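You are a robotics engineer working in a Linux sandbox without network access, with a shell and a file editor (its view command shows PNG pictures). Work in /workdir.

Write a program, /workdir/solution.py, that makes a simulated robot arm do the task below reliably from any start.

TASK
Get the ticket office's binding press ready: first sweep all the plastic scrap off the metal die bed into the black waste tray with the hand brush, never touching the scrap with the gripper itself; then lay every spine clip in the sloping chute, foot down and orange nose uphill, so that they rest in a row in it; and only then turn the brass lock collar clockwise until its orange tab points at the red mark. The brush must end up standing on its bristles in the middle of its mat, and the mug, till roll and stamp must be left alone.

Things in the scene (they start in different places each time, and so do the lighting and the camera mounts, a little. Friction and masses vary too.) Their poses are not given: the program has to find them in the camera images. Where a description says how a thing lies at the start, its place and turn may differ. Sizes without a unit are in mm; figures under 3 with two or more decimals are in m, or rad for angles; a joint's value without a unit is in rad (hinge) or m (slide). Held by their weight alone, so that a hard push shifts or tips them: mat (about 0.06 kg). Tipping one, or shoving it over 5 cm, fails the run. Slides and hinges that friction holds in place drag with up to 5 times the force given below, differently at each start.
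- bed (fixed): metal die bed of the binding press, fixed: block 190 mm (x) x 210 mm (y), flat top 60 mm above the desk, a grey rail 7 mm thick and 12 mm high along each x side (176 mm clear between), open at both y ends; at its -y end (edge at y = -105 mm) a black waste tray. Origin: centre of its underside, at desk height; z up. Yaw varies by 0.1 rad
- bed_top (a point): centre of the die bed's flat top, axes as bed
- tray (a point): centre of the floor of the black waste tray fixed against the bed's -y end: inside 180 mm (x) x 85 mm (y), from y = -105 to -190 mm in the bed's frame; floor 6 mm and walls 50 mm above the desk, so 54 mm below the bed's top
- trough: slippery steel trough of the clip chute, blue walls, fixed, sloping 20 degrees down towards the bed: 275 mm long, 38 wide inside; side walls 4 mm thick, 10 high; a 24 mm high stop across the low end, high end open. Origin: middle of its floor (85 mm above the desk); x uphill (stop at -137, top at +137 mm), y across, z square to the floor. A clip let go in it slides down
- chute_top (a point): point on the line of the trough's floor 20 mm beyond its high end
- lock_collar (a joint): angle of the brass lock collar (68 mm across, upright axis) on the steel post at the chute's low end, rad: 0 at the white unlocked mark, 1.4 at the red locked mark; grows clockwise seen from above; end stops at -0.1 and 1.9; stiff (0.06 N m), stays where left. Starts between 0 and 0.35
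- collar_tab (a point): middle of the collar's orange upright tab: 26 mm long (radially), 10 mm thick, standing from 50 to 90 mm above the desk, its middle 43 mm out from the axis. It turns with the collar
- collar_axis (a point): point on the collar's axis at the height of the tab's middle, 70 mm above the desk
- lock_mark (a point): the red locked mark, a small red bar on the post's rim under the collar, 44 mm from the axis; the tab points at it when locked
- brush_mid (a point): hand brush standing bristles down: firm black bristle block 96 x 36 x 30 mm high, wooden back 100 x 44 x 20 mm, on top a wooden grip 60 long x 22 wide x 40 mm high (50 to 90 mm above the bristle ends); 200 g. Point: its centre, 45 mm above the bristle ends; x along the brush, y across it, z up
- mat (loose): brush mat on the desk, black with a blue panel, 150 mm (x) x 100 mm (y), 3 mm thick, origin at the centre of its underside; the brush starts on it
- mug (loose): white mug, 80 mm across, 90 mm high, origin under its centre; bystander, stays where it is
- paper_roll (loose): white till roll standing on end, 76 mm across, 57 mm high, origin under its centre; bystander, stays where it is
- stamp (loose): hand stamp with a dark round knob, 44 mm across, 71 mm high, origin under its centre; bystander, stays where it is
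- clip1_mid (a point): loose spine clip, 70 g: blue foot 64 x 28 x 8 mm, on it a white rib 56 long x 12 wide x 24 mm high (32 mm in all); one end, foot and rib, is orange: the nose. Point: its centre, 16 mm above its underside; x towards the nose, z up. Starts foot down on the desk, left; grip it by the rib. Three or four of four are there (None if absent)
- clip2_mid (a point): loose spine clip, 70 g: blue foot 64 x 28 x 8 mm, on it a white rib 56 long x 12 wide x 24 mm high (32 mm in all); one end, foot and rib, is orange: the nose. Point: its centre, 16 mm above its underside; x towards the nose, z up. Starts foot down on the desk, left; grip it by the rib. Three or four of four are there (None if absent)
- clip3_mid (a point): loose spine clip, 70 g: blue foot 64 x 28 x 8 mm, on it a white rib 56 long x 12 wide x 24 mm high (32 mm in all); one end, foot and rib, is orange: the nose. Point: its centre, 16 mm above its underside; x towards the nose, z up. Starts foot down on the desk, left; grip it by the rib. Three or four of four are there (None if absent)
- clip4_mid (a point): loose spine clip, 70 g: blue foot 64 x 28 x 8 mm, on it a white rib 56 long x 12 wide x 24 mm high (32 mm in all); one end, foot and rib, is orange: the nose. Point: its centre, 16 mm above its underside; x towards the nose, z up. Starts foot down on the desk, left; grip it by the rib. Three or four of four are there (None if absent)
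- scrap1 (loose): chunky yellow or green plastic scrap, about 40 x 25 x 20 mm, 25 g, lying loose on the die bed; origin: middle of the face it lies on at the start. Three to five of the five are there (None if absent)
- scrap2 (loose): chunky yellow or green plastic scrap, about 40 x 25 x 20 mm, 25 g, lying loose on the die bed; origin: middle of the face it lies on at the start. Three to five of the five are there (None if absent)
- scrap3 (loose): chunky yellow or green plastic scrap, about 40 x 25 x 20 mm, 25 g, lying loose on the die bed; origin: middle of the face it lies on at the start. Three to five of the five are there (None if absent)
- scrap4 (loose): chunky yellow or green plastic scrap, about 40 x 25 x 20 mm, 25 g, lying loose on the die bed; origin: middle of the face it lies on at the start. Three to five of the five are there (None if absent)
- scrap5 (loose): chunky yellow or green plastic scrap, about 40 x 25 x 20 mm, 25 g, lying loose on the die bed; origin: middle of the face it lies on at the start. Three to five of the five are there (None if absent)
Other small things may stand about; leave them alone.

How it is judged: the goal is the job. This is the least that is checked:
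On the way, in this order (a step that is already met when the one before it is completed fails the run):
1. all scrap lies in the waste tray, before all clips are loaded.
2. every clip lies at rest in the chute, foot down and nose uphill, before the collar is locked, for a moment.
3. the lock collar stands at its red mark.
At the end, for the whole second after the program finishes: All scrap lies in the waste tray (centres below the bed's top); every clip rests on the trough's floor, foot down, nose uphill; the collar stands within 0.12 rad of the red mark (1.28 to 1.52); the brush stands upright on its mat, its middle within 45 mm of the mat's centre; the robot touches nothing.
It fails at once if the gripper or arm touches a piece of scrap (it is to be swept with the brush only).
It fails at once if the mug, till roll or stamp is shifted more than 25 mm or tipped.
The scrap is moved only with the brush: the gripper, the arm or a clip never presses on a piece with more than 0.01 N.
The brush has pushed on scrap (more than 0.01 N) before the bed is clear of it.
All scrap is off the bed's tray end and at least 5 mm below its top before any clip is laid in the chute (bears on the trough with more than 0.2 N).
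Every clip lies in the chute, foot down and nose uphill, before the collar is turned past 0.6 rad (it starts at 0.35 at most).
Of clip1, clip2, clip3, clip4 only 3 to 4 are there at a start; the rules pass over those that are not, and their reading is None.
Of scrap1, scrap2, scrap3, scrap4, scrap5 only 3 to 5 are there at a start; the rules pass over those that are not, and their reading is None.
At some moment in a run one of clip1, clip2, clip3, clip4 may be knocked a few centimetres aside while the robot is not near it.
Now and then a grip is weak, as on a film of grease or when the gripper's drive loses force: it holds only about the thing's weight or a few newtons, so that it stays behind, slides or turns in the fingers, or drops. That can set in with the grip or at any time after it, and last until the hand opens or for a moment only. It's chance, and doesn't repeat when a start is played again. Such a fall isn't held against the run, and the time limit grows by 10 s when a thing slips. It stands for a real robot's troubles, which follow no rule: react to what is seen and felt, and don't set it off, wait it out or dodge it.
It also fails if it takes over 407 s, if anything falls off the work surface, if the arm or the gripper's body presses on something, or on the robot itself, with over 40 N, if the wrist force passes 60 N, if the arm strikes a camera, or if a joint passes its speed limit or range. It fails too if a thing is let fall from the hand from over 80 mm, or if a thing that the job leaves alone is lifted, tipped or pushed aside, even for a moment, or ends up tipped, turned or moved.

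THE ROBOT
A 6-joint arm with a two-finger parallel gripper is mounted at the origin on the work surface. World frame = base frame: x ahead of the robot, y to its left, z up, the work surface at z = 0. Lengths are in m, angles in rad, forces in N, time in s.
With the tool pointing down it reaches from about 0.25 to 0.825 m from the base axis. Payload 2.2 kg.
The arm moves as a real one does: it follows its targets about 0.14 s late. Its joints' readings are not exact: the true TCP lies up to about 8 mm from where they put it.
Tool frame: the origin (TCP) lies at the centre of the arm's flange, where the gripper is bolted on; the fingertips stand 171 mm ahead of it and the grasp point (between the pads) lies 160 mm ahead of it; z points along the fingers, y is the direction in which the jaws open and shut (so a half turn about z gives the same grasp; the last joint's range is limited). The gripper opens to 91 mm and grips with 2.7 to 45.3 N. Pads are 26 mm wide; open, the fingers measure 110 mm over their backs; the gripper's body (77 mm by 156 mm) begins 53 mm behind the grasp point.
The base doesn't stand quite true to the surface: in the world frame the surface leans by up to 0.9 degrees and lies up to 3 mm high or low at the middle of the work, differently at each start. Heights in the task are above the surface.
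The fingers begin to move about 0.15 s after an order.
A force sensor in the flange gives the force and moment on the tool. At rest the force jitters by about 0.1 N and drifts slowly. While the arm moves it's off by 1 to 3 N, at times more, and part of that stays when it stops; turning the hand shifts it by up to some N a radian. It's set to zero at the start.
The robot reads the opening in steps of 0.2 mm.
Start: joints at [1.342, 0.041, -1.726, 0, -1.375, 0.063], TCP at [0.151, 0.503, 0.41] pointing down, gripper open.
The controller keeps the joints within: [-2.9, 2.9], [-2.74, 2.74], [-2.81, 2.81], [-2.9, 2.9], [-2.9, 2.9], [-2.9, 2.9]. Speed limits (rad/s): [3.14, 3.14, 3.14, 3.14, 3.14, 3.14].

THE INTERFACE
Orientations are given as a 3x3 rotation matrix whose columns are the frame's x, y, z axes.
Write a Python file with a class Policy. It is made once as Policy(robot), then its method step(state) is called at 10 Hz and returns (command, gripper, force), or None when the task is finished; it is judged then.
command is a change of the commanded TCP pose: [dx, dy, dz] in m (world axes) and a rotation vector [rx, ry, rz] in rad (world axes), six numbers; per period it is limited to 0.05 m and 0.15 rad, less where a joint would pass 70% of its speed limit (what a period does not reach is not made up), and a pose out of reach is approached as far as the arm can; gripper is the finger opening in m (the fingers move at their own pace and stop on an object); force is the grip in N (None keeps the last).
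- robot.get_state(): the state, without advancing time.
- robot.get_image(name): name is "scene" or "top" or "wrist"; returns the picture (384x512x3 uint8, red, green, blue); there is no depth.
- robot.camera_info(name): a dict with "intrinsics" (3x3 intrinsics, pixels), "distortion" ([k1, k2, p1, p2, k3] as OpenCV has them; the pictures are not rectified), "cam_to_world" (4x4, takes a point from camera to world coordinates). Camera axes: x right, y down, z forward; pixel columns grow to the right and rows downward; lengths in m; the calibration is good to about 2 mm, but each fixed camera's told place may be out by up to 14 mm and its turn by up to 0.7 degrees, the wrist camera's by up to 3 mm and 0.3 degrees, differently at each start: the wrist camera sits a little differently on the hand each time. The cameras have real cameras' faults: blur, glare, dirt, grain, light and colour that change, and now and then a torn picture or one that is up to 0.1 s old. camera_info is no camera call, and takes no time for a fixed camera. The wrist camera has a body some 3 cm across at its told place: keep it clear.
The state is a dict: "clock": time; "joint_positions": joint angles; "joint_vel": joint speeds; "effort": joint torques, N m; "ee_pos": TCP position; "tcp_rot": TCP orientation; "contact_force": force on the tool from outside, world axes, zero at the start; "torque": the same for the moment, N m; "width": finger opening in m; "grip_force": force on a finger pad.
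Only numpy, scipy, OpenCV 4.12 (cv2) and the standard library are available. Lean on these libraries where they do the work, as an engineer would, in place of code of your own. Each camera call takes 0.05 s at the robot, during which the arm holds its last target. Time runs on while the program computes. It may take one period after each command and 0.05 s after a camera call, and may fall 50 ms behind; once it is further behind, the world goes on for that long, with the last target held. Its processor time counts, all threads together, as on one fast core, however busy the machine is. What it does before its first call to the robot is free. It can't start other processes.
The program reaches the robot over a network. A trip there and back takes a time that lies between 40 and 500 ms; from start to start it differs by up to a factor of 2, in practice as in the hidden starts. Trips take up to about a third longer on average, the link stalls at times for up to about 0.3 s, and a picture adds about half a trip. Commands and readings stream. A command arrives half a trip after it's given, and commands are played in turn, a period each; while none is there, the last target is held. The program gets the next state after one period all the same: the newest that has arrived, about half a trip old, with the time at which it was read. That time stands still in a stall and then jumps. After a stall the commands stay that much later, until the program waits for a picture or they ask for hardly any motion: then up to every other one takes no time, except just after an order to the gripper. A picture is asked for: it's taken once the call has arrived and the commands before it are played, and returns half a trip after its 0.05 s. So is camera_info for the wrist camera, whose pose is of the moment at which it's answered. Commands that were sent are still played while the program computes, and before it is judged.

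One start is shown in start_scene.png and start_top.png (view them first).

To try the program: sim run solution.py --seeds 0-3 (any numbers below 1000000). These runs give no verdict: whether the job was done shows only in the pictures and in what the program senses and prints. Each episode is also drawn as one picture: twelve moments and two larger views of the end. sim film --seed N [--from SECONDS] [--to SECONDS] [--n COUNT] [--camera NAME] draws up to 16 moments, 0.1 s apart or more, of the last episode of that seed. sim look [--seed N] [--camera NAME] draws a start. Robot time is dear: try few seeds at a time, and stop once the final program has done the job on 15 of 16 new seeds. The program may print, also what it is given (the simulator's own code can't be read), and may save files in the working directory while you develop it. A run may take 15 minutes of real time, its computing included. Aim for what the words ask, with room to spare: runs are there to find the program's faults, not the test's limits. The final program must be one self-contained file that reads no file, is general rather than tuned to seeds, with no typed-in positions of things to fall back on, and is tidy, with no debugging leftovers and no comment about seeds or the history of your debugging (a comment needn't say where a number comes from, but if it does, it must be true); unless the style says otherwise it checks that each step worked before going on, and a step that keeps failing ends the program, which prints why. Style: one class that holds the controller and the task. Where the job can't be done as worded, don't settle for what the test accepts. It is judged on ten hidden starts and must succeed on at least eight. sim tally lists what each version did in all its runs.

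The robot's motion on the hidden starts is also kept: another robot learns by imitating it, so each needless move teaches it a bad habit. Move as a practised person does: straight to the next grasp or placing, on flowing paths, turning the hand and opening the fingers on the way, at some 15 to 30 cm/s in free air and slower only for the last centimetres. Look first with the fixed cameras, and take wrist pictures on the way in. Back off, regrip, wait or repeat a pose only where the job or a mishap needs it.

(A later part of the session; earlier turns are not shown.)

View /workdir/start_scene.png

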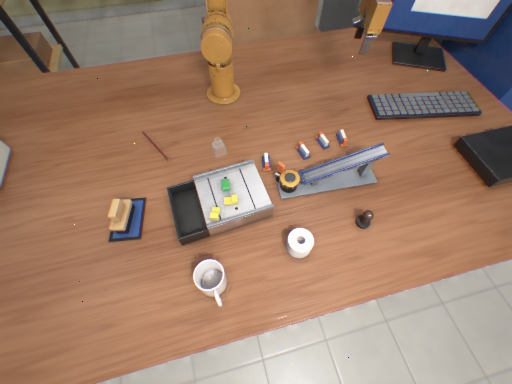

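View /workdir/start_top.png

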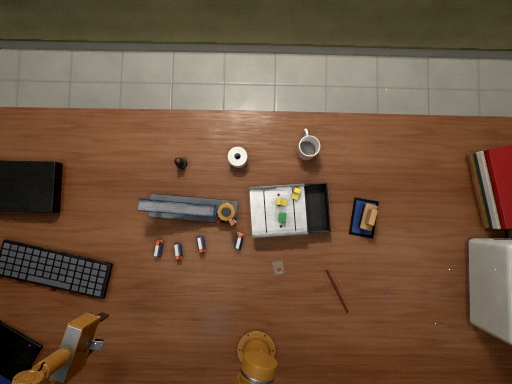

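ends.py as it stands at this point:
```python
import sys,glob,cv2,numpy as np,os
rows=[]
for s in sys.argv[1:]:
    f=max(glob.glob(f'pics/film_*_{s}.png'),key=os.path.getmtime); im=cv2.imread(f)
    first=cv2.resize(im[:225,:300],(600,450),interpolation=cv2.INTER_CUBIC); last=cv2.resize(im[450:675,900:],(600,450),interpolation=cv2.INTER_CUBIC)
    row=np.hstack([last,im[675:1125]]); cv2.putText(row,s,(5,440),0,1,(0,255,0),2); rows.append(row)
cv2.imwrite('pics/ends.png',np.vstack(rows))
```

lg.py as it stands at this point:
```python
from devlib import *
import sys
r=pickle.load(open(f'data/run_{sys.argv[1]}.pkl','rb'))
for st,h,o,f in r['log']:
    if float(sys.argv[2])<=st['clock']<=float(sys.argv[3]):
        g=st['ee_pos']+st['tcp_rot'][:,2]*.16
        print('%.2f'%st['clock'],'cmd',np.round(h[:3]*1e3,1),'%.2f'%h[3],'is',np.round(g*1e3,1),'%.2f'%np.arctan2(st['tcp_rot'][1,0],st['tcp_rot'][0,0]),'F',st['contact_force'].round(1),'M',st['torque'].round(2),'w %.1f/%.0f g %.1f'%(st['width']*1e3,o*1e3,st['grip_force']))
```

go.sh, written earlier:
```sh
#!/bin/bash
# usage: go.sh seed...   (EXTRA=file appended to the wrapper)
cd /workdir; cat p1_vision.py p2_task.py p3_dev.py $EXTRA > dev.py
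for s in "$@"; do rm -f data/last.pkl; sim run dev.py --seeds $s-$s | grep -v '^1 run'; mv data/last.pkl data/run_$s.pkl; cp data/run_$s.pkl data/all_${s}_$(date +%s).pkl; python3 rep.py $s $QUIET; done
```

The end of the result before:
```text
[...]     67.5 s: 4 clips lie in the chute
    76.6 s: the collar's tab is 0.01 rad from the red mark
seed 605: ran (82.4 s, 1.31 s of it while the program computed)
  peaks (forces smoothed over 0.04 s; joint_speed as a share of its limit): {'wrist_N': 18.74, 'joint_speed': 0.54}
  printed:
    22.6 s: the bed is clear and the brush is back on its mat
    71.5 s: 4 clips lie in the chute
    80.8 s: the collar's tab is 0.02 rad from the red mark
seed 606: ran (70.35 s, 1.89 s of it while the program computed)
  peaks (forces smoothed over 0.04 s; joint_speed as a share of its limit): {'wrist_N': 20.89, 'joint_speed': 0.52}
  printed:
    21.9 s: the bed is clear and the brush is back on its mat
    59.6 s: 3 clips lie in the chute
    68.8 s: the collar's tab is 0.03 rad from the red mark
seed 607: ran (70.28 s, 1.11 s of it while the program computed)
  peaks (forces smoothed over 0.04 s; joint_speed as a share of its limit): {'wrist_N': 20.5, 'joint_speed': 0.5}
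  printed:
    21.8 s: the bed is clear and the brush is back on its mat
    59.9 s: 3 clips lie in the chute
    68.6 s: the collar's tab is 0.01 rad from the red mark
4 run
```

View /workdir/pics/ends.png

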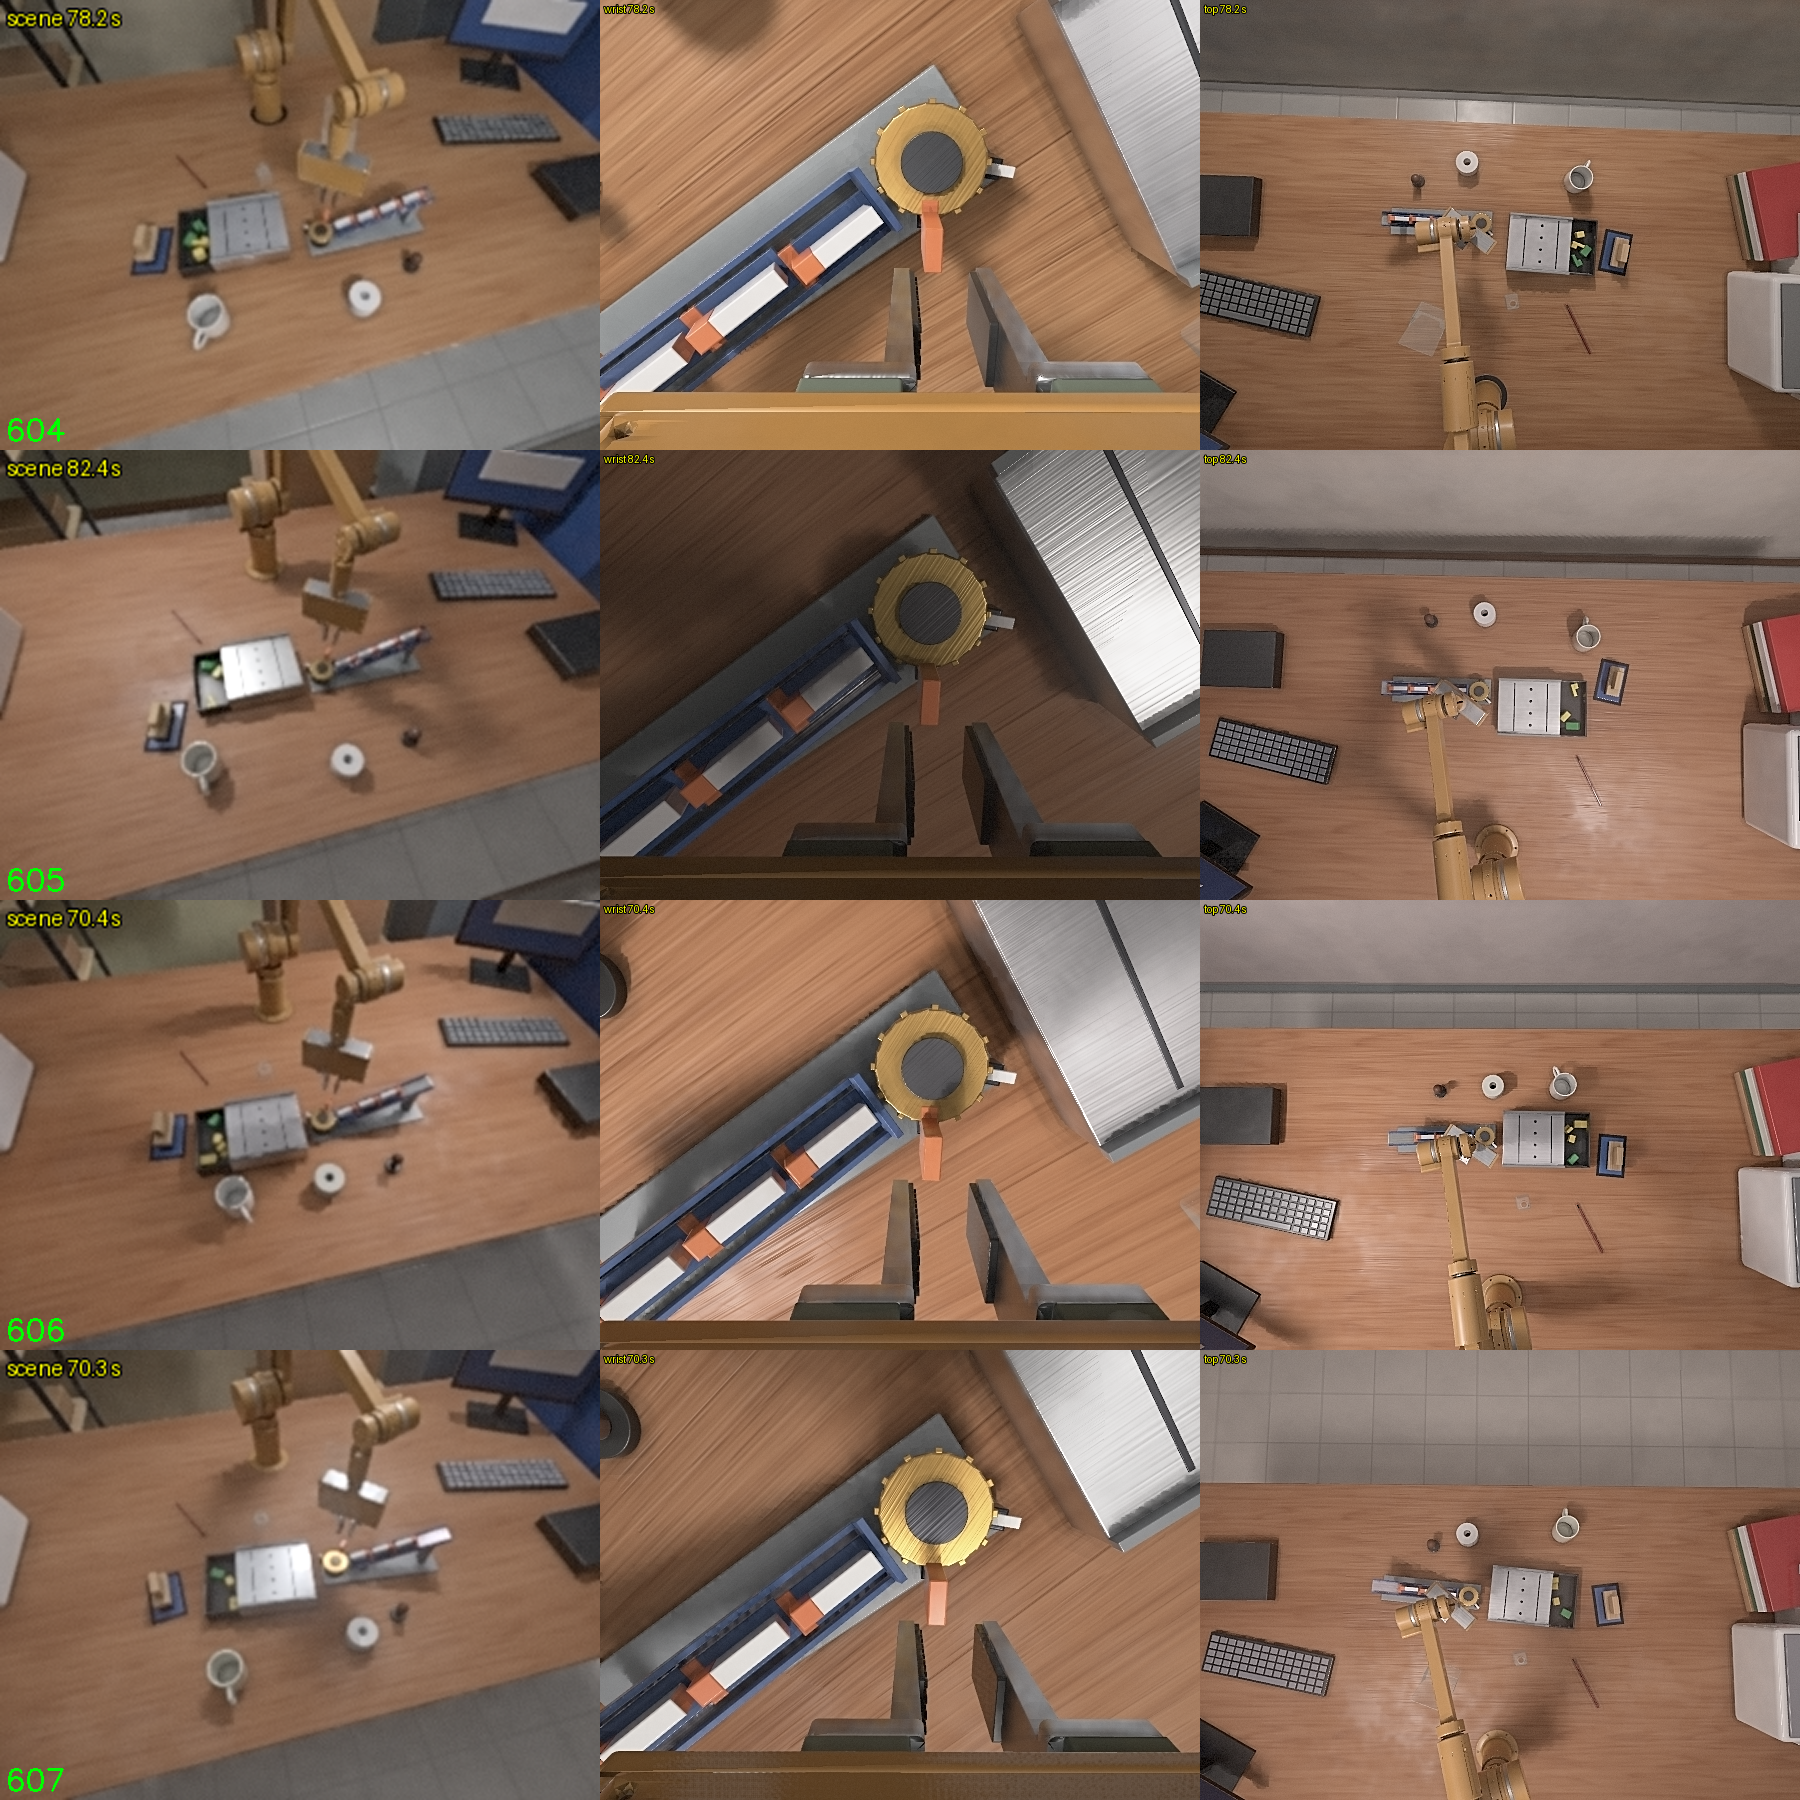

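```bash
cd /workdir; sim run solution.py --seeds 608-611 | grep -v drawn; python3 ends.py 608 609 610 611
```

View /workdir/pics/ends.png

```text
seed 608: ran (32.32 s, 4.92 s of it while the program computed)
  peaks (forces smoothed over 0.04 s; joint_speed as a share of its limit): {'wrist_N': 11.64, 'joint_speed': 0.23}
  printed:
    14.8 s: the hand met something; trying again
    30.2 s: stopped: the brush is not to be seen
seed 609: ran (84.69 s, 1.54 s of it while the program computed)
  peaks (forces smoothed over 0.04 s; joint_speed as a share of its limit): {'wrist_N': 21.12, 'joint_speed': 0.54}
  printed:
    23.1 s: the bed is clear and the brush is back on its mat
    73.6 s: 4 clips lie in the chute
    83.0 s: the collar's tab is 0.01 rad from the red mark
seed 610: ran (73.08 s, 1.96 s of it while the program computed)
  peaks (forces smoothed over 0.04 s; joint_speed as a share of its limit): {'wrist_N': 21.06, 'joint_speed': 0.5}
  printed:
    22.8 s: the bed is clear and the brush is back on its mat
    61.9 s: 3 clips lie in the chute
    71.4 s: the collar's tab is 0.03 rad from the red mark
seed 611: ran (74.45 s, 1.51 s of it while the program computed)
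  peaks (forces smoothed over 0.04 s; joint_speed as a share of its limit): {'wrist_N': 20.5, 'joint_speed': 0.57}
  printed:
    23.7 s: the bed is clear and the brush is back on its mat
    63.1 s: 3 clips lie in the chute
    72.8 s: the collar's tab is 0.01 rad from the red mark
4 run
```

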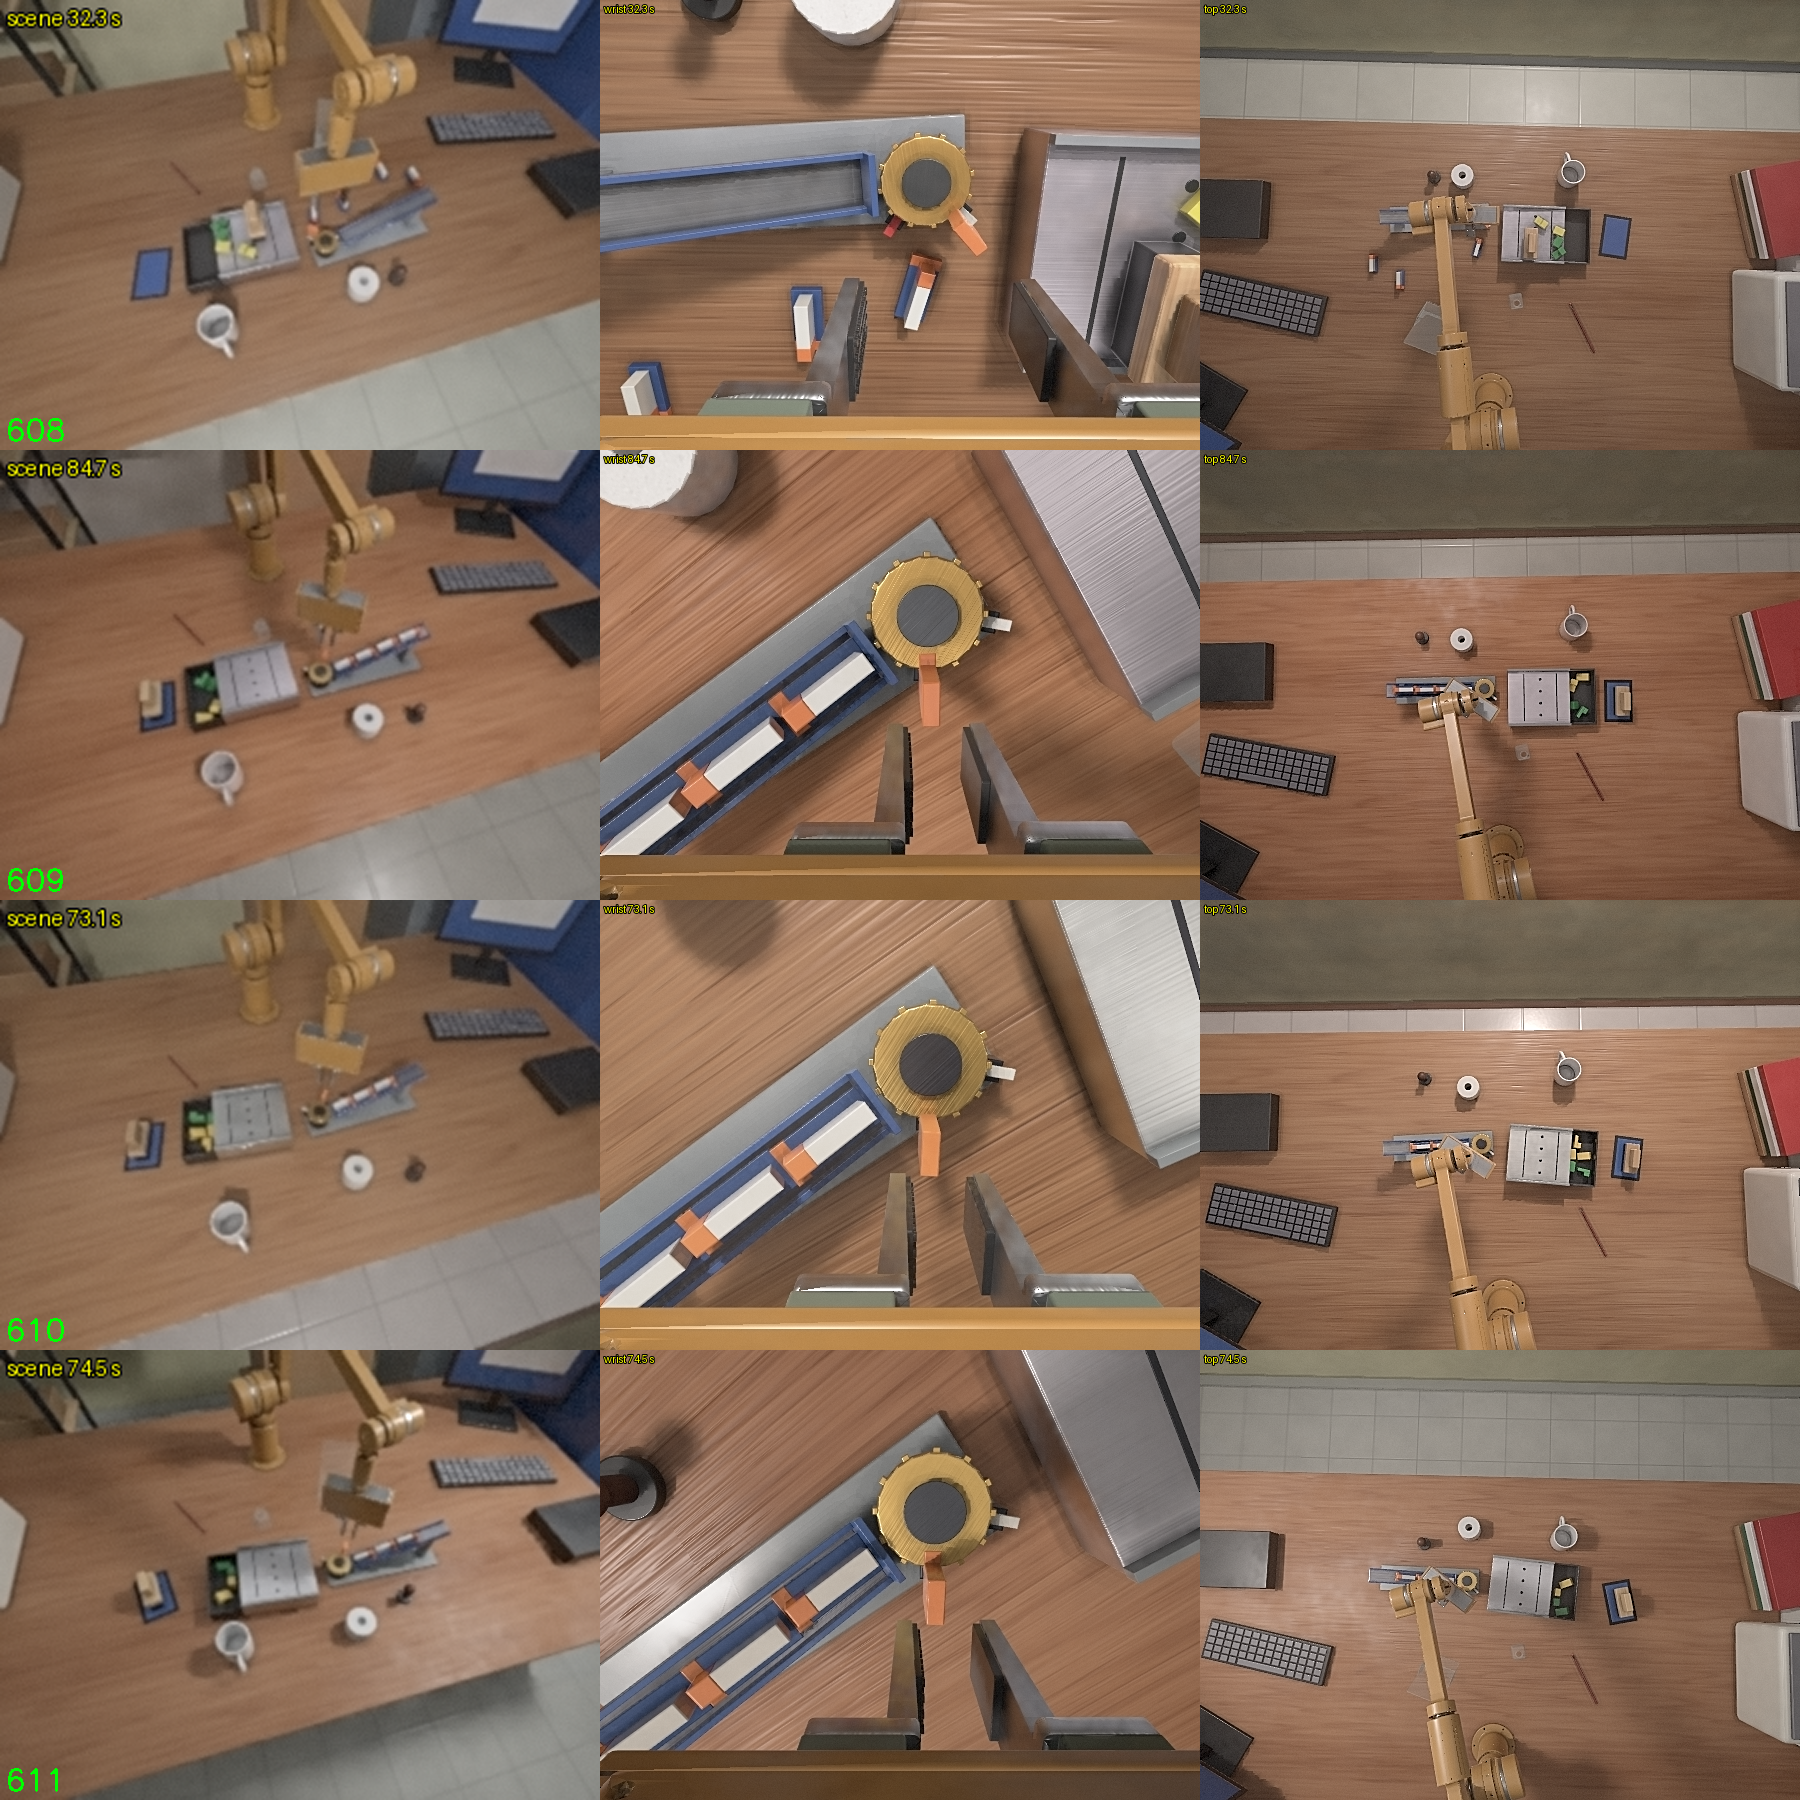

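```bash
cd /workdir; sim film --seed 608 --from 11.5 --to 16 --n 12 --camera wrist;  sim film --seed 608 --from 16.5 --to 30 --n 12 --camera wrist; python3 - <<'E'
import glob,os,cv2,numpy as np
f=sorted(glob.glob('pics/part_*_608.png'),key=os.path.getmtime); cv2.imwrite('pics/t.png',np.vstack([cv2.imread(x) for x in f[-2:]]))
E
```

View /workdir/pics/t.png

```text
picture: /workdir/pics/part_8_608.png
picture: /workdir/pics/part_9_608.png
```

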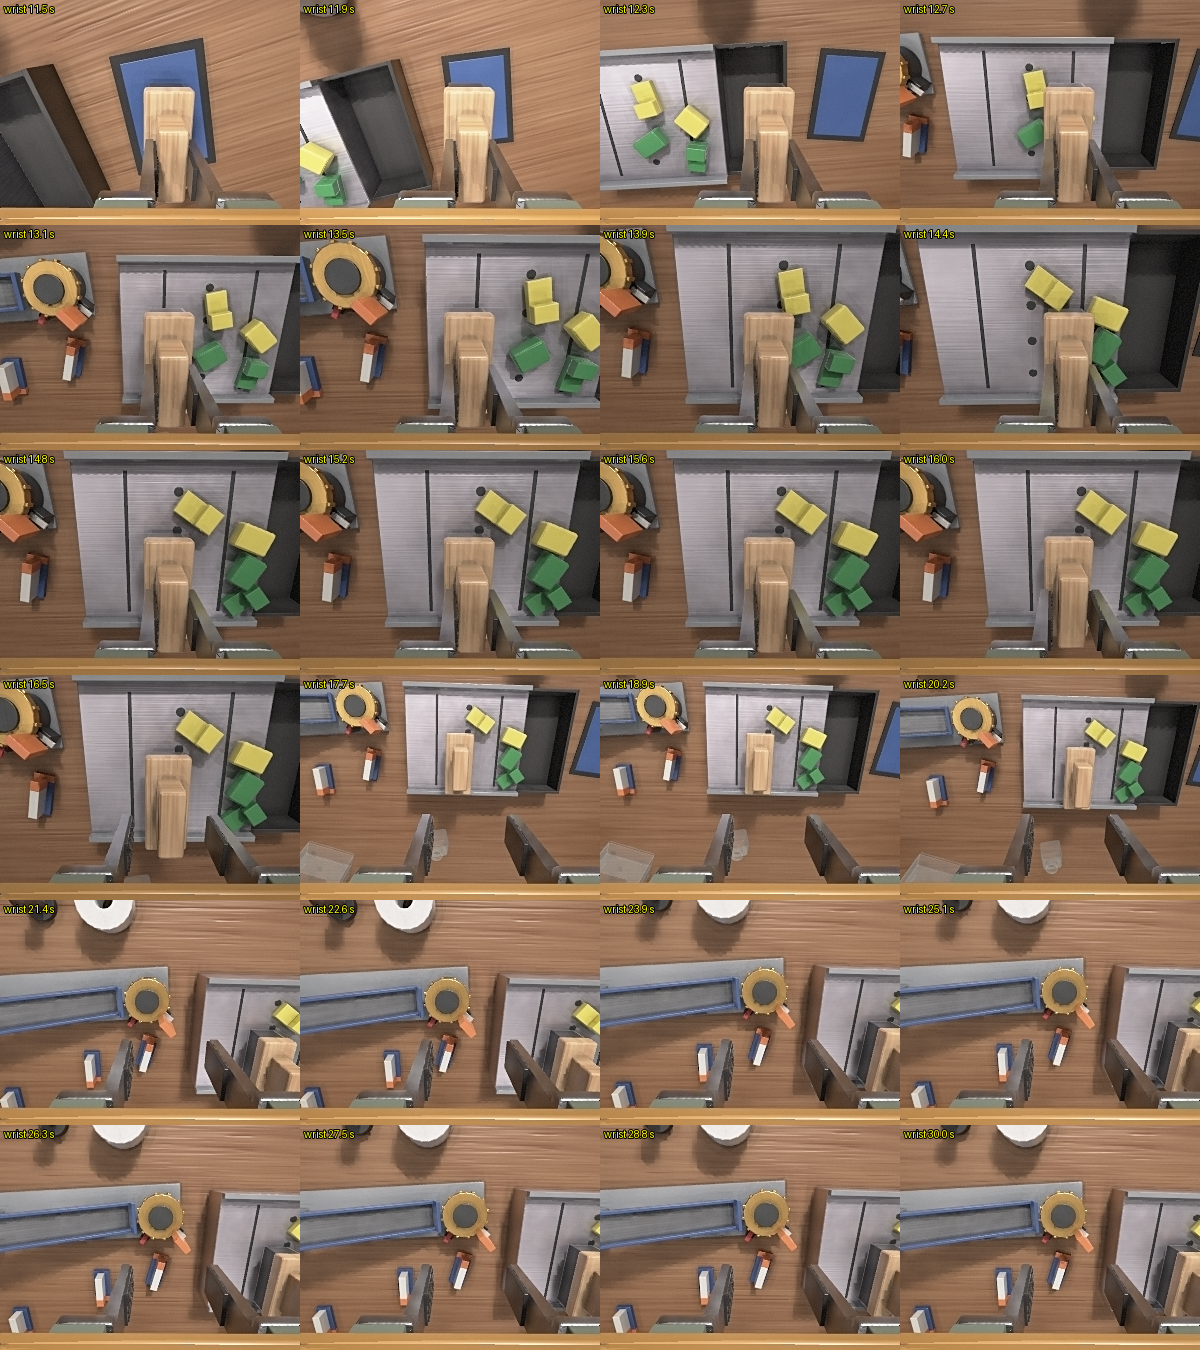

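```bash
cd /workdir; sim run solution.py --seeds 612-615 | grep -v drawn; python3 ends.py 612 613 614 615
```

View /workdir/pics/ends.png

```text
seed 612: stopped at 40.69 s: the force at the wrist passed 60 N (40.69 s, 0.62 s of it while the program computed)
  peaks (forces smoothed over 0.04 s; joint_speed as a share of its limit): {'wrist_N': 61.22, 'joint_speed': 0.47}
  printed:
    22.1 s: the bed is clear and the brush is back on its mat
seed 613: ran (82.6 s, 1.32 s of it while the program computed)
  peaks (forces smoothed over 0.04 s; joint_speed as a share of its limit): {'wrist_N': 17.23, 'joint_speed': 0.51}
  printed:
    22.8 s: the bed is clear and the brush is back on its mat
    71.6 s: 4 clips lie in the chute
    81.0 s: the collar's tab is 0.01 rad from the red mark
seed 614: ran (74.13 s, 1.25 s of it while the program computed)
  peaks (forces smoothed over 0.04 s; joint_speed as a share of its limit): {'wrist_N': 20.54, 'joint_speed': 0.5}
  printed:
    23.1 s: the bed is clear and the brush is back on its mat
    63.0 s: 3 clips lie in the chute
    72.4 s: the collar's tab is 0.01 rad from the red mark
seed 615: ran (71.15 s, 0.91 s of it while the program computed)
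  peaks (forces smoothed over 0.04 s; joint_speed as a share of its limit): {'wrist_N': 18.82, 'joint_speed': 0.57}
  printed:
    22.6 s: the bed is clear and the brush is back on its mat
    60.3 s: 3 clips lie in the chute
    69.5 s: the collar's tab is 0.01 rad from the red mark
4 run
```

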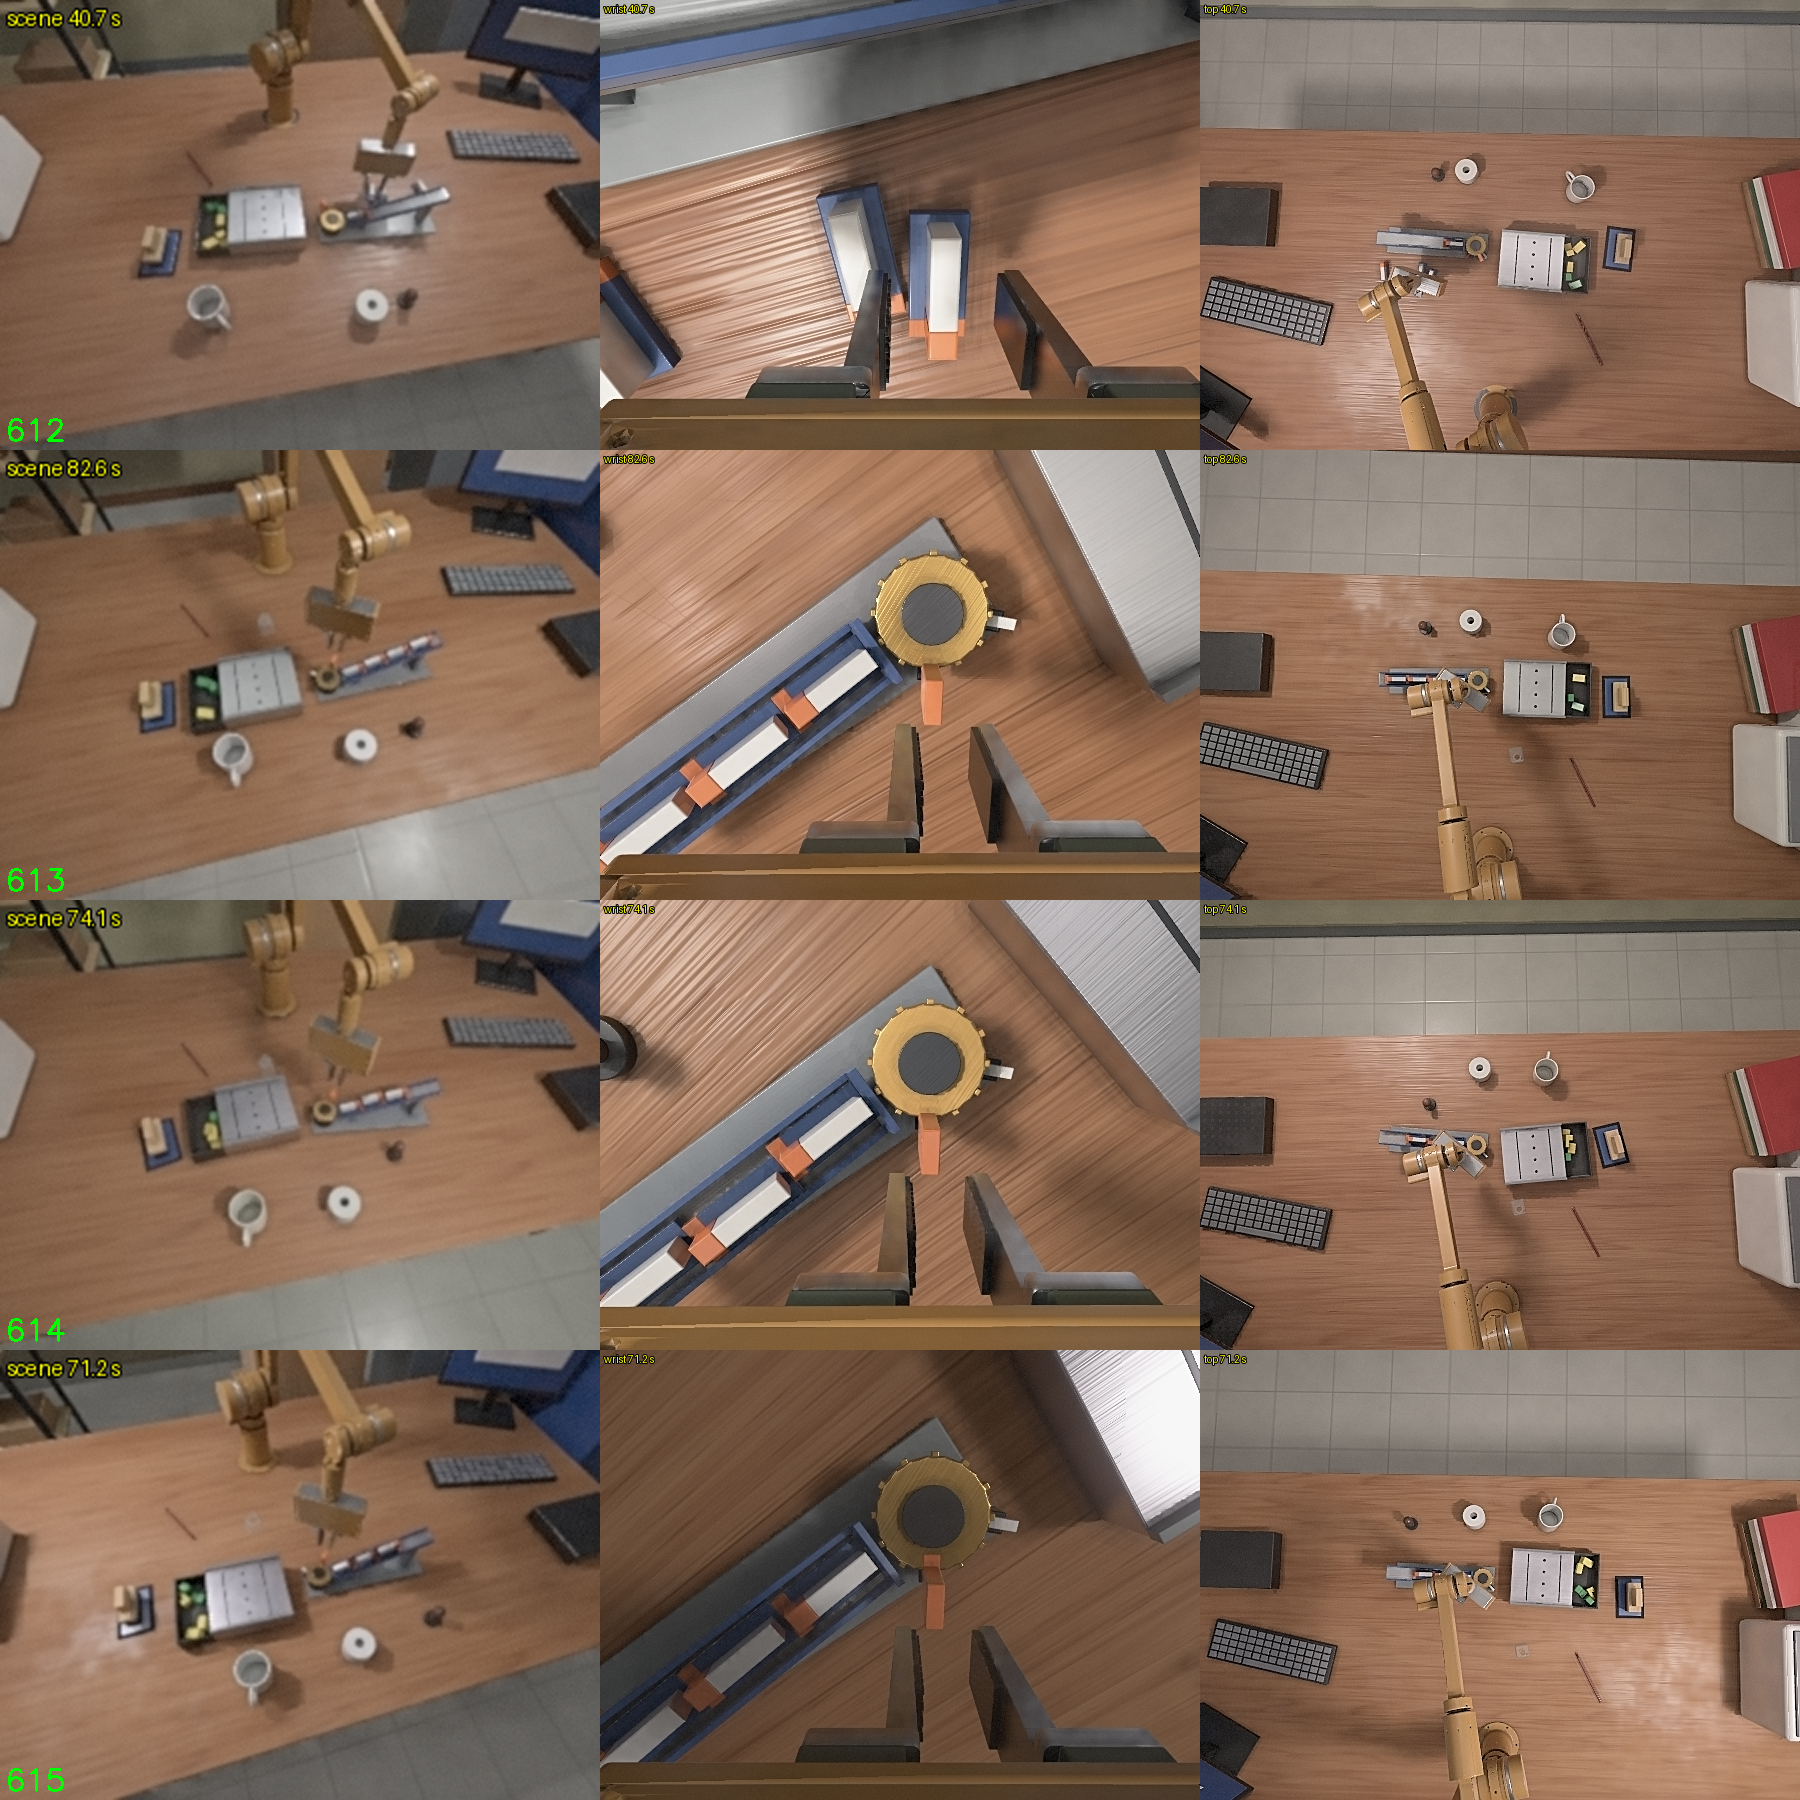

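```bash
cd /workdir; cp solution.py solution_v4.py; cat > stop612.txt <<'E'
    def lay_clip(s,c,_base=Core.lay_clip):
        if s.loaded>=1: raise RuntimeError('test over')
        yield from _base(s,c)
E
EXTRA=stop612.txt ./go.sh 612 | tail -16; sed 's/36/23/' stop35.txt > stop23.txt; EXTRA=stop23.txt ./go.sh 608 | tail; python3 lg.py 608 13.4 15.6 | cut -c1-170; python3 - <<'E'
import cv2,numpy as np
a=cv2.imread('pics/run_612.png'); b=cv2.imread('pics/run_608.png'); cv2.imwrite('pics/t.png',np.vstack([a[384:],b[384:]]))
E
```

View /workdir/pics/t.png

```text
   9.0 #4 brush 0.876 (540.7 -423.4 11.8|-0.289|-0.000 0.000)
   11.3 #4 grip 22.000 19.994
   22.2 #5 bed 0.898 (503.2 -108.3 9.6|-0.060|0.002 0.010)
   22.2 #5 parked 0 0.913 0.976 (548.9 -415.9 11.6|-0.123|-0.000 0.000)
   25.6 #6 chute 0.907 (553.3 260.3 10.4|1.518|0.017 -0.009)
   25.6 #6 clip (436.0 62.5 11.0|-0.310|-0.012 -0.014)
   25.6 #6 clip (430.2 240.3 12.9|2.859|0.012 0.014)
   25.6 #6 clip (451.8 401.0 13.5|0.155|-0.005 -0.018)
   25.6 #6 row 0 tab 0.248
   28.5 #7 near (438.2 60.1 11.6|-0.306|-0.012 -0.014)
   28.5 #7 plan 8.429 0.044 0.000
   30.7 #7 grip 12.000 15.991
   34.4 #8 held (0.0 0.1 -26.0|-0.000|0.000 -0.000) (546.1 177.8 86.2|1.512|-0.003 -0.351)
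   34.4 #8 trough 0.962 (0.1 -1.0 0.1|0.001|0.001 0.004) (554.6 260.3 10.4|1.518|0.013 -0.008)
   34.4 #8 change 0.999 [1.019 0.088 0.083]
   39.2 #9 near (428.6 238.9 11.8|2.850|0.011 0.010)
seed 608 drawn, picture: /workdir/pics/film_99_608.png
   0.0 #0 fingers 0.693 (-1.6 -0.9 -0.6|0.000|-0.000 0.000)
   0.0 #2 spot 0.753 0.725 0.797
   6.3 #3 bed 0.750 (562.8 -131.5 7.0|-0.028|0.000 -0.000)
   6.3 #3 scrap 848 [0.048 0.011]
   8.7 #4 mat 0.818 (560.7 -427.7 4.5|-0.141|-0.001 0.000)
   8.7 #4 brush 0.870 (554.6 -424.2 7.6|-0.337|-0.001 0.001)
   10.9 #4 grip 22.000 19.954
   21.4 #5 bed 0.852 (563.8 -132.4 7.7|-0.028|-0.001 0.001)
   21.4 #5 parked 0 0.745 1.569 (559.1 -428.1 7.5|-0.142|-0.001 0.000)
13.43 cmd [ 530.5 -111.7  140. ] -0.03 is [546.4 -62.2 158.5] -0.02 F [-4.  -0.8 -2.1] M [ 0.09 -0.08 -0.02] w 22.0/0 g 20.0
13.53 cmd [ 530.  -125.6  140. ] -0.03 is [542.7 -62.2 150.9] -0.03 F [-4.7 -0.5 -2.5] M [ 0.07 -0.09 -0.01] w 22.0/0 g 20.0
13.63 cmd [ 529.6 -139.6  140. ] -0.03 is [538.7 -67.7 144.6] -0.02 F [-4.3 -0.3 -2. ] M [ 0.06 -0.09 -0.01] w 22.0/0 g 20.0
13.73 cmd [ 529.2 -153.6  140. ] -0.03 is [535.5 -77.8 142.1] -0.03 F [-4.6 -1.6 -2.1] M [ 0.03 -0.08  0.  ] w 22.0/0 g 20.0
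13.82 cmd [ 528.8 -167.6  140. ] -0.03 is [533.4 -89.5 141.4] -0.03 F [-5.1 -0.9 -2.6] M [ 0.02 -0.07 -0.  ] w 22.0/0 g 20.0
13.93 cmd [ 528.4 -181.6  140. ] -0.03 is [ 530.9 -104.4  141.4] -0.03 F [-3.9 -0.4 -3. ] M [ 0.02 -0.09 -0.01] w 22.0/0 g 20.0
14.03 cmd [ 528.  -195.5  140. ] -0.03 is [ 527.8 -118.4  140.4] -0.03 F [-5.3 -1.2 -2.3] M [ 0.02 -0.03 -0.01] w 22.0/0 g 20.0
14.12 cmd [ 527.7 -208.5  140.2] -0.03 is [ 527.  -131.2  139.4] -0.03 F [-3.8 -1.6 -2.4] M [ 0.04 -0.07  0.01] w 22.0/0 g 20.0
14.22 cmd [ 527.4 -217.4  140.6] -0.03 is [ 528.2 -144.3  139.9] -0.03 F [-4.7 -1.3 -2.2] M [ 0.02 -0.09  0.01] w 22.0/0 g 20.0
14.33 cmd [ 527.4 -219.   141.4] -0.03 is [ 529.3 -160.9  140.4] -0.03 F [-3.7 -1.2 -2.2] M [ 0.04 -0.08 -0.  ] w 22.0/0 g 20.0
14.42 cmd [ 527.6 -210.7  142.2] -0.03 is [ 529.5 -172.6  140.5] -0.03 F [-4.6 -1.2 -2. ] M [ 0.02 -0.07  0.01] w 22.0/0 g 20.0
14.53 cmd [ 528.1 -193.   142.9] -0.03 is [ 528.8 -188.8  140.6] -0.03 F [-5.5 -1.3 -1.8] M [ 0.03 -0.08 -0.01] w 22.0/0 g 20.0
14.63 cmd [ 528.8 -168.7  143.3] -0.03 is [ 528.4 -202.1  140.8] -0.03 F [-3.7 -0.6 -3.1] M [ 0.   -0.08  0.02] w 22.0/0 g 20.0
14.70 cmd [ 529.5 -141.4  143.5] -0.03 is [ 528.1 -209.7  141. ] -0.03 F [-4.8  0.  -2.8] M [-0.01 -0.11  0.  ] w 22.0/0 g 20.0
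14.83 cmd [ 531.1 -114.8  143.7] -0.03 is [ 527.8 -217.8  141.7] -0.03 F [-4.6 -2.4 -2.2] M [-0.09 -0.1  -0.01] w 22.0/0 g 20.0
14.93 cmd [534.3 -91.2 143.6] -0.03 is [ 528.1 -216.2  141.9] -0.03 F [-4.5 -2.1 -3.5] M [-0.14 -0.03 -0.02] w 22.0/0 g 20.0
15.00 cmd [540.2 -73.4 143.4] -0.03 is [ 530.3 -209.8  143.7] -0.03 F [-3.6 -1.6 -2.2] M [-0.12 -0.11 -0.02] w 22.0/0 g 20.0
15.13 cmd [549.2 -62.7 142.9] -0.03 is [ 531.3 -183.2  145.4] -0.03 F [-3.8 -2.8 -1.2] M [-0.05 -0.07 -0.  ] w 22.0/0 g 20.0
15.22 cmd [560.5 -59.  142.1] -0.03 is [ 531.5 -161.8  145.8] -0.03 F [-4.7 -1.  -2. ] M [-0.01 -0.07 -0.01] w 22.0/0 g 20.0
15.33 cmd [572.5 -61.3 141.4] -0.03 is [ 532.5 -130.3  146.2] -0.03 F [-4.  -0.9 -2.2] M [ 0.04 -0.07 -0.02] w 22.0/0 g 20.0
15.43 cmd [582.9 -67.8 140.7] -0.03 is [ 534.4 -107.2  146.3] -0.03 F [-4.2 -1.5 -2.6] M [ 0.07 -0.06 -0.02] w 22.0/0 g 20.0
15.53 cmd [590.3 -77.6 140.2] -0.03 is [538.2 -84.4 146.3] -0.03 F [-4.5 -0.9 -2.1] M [ 0.1  -0.1  -0.04] w 22.0/0 g 20.0
```

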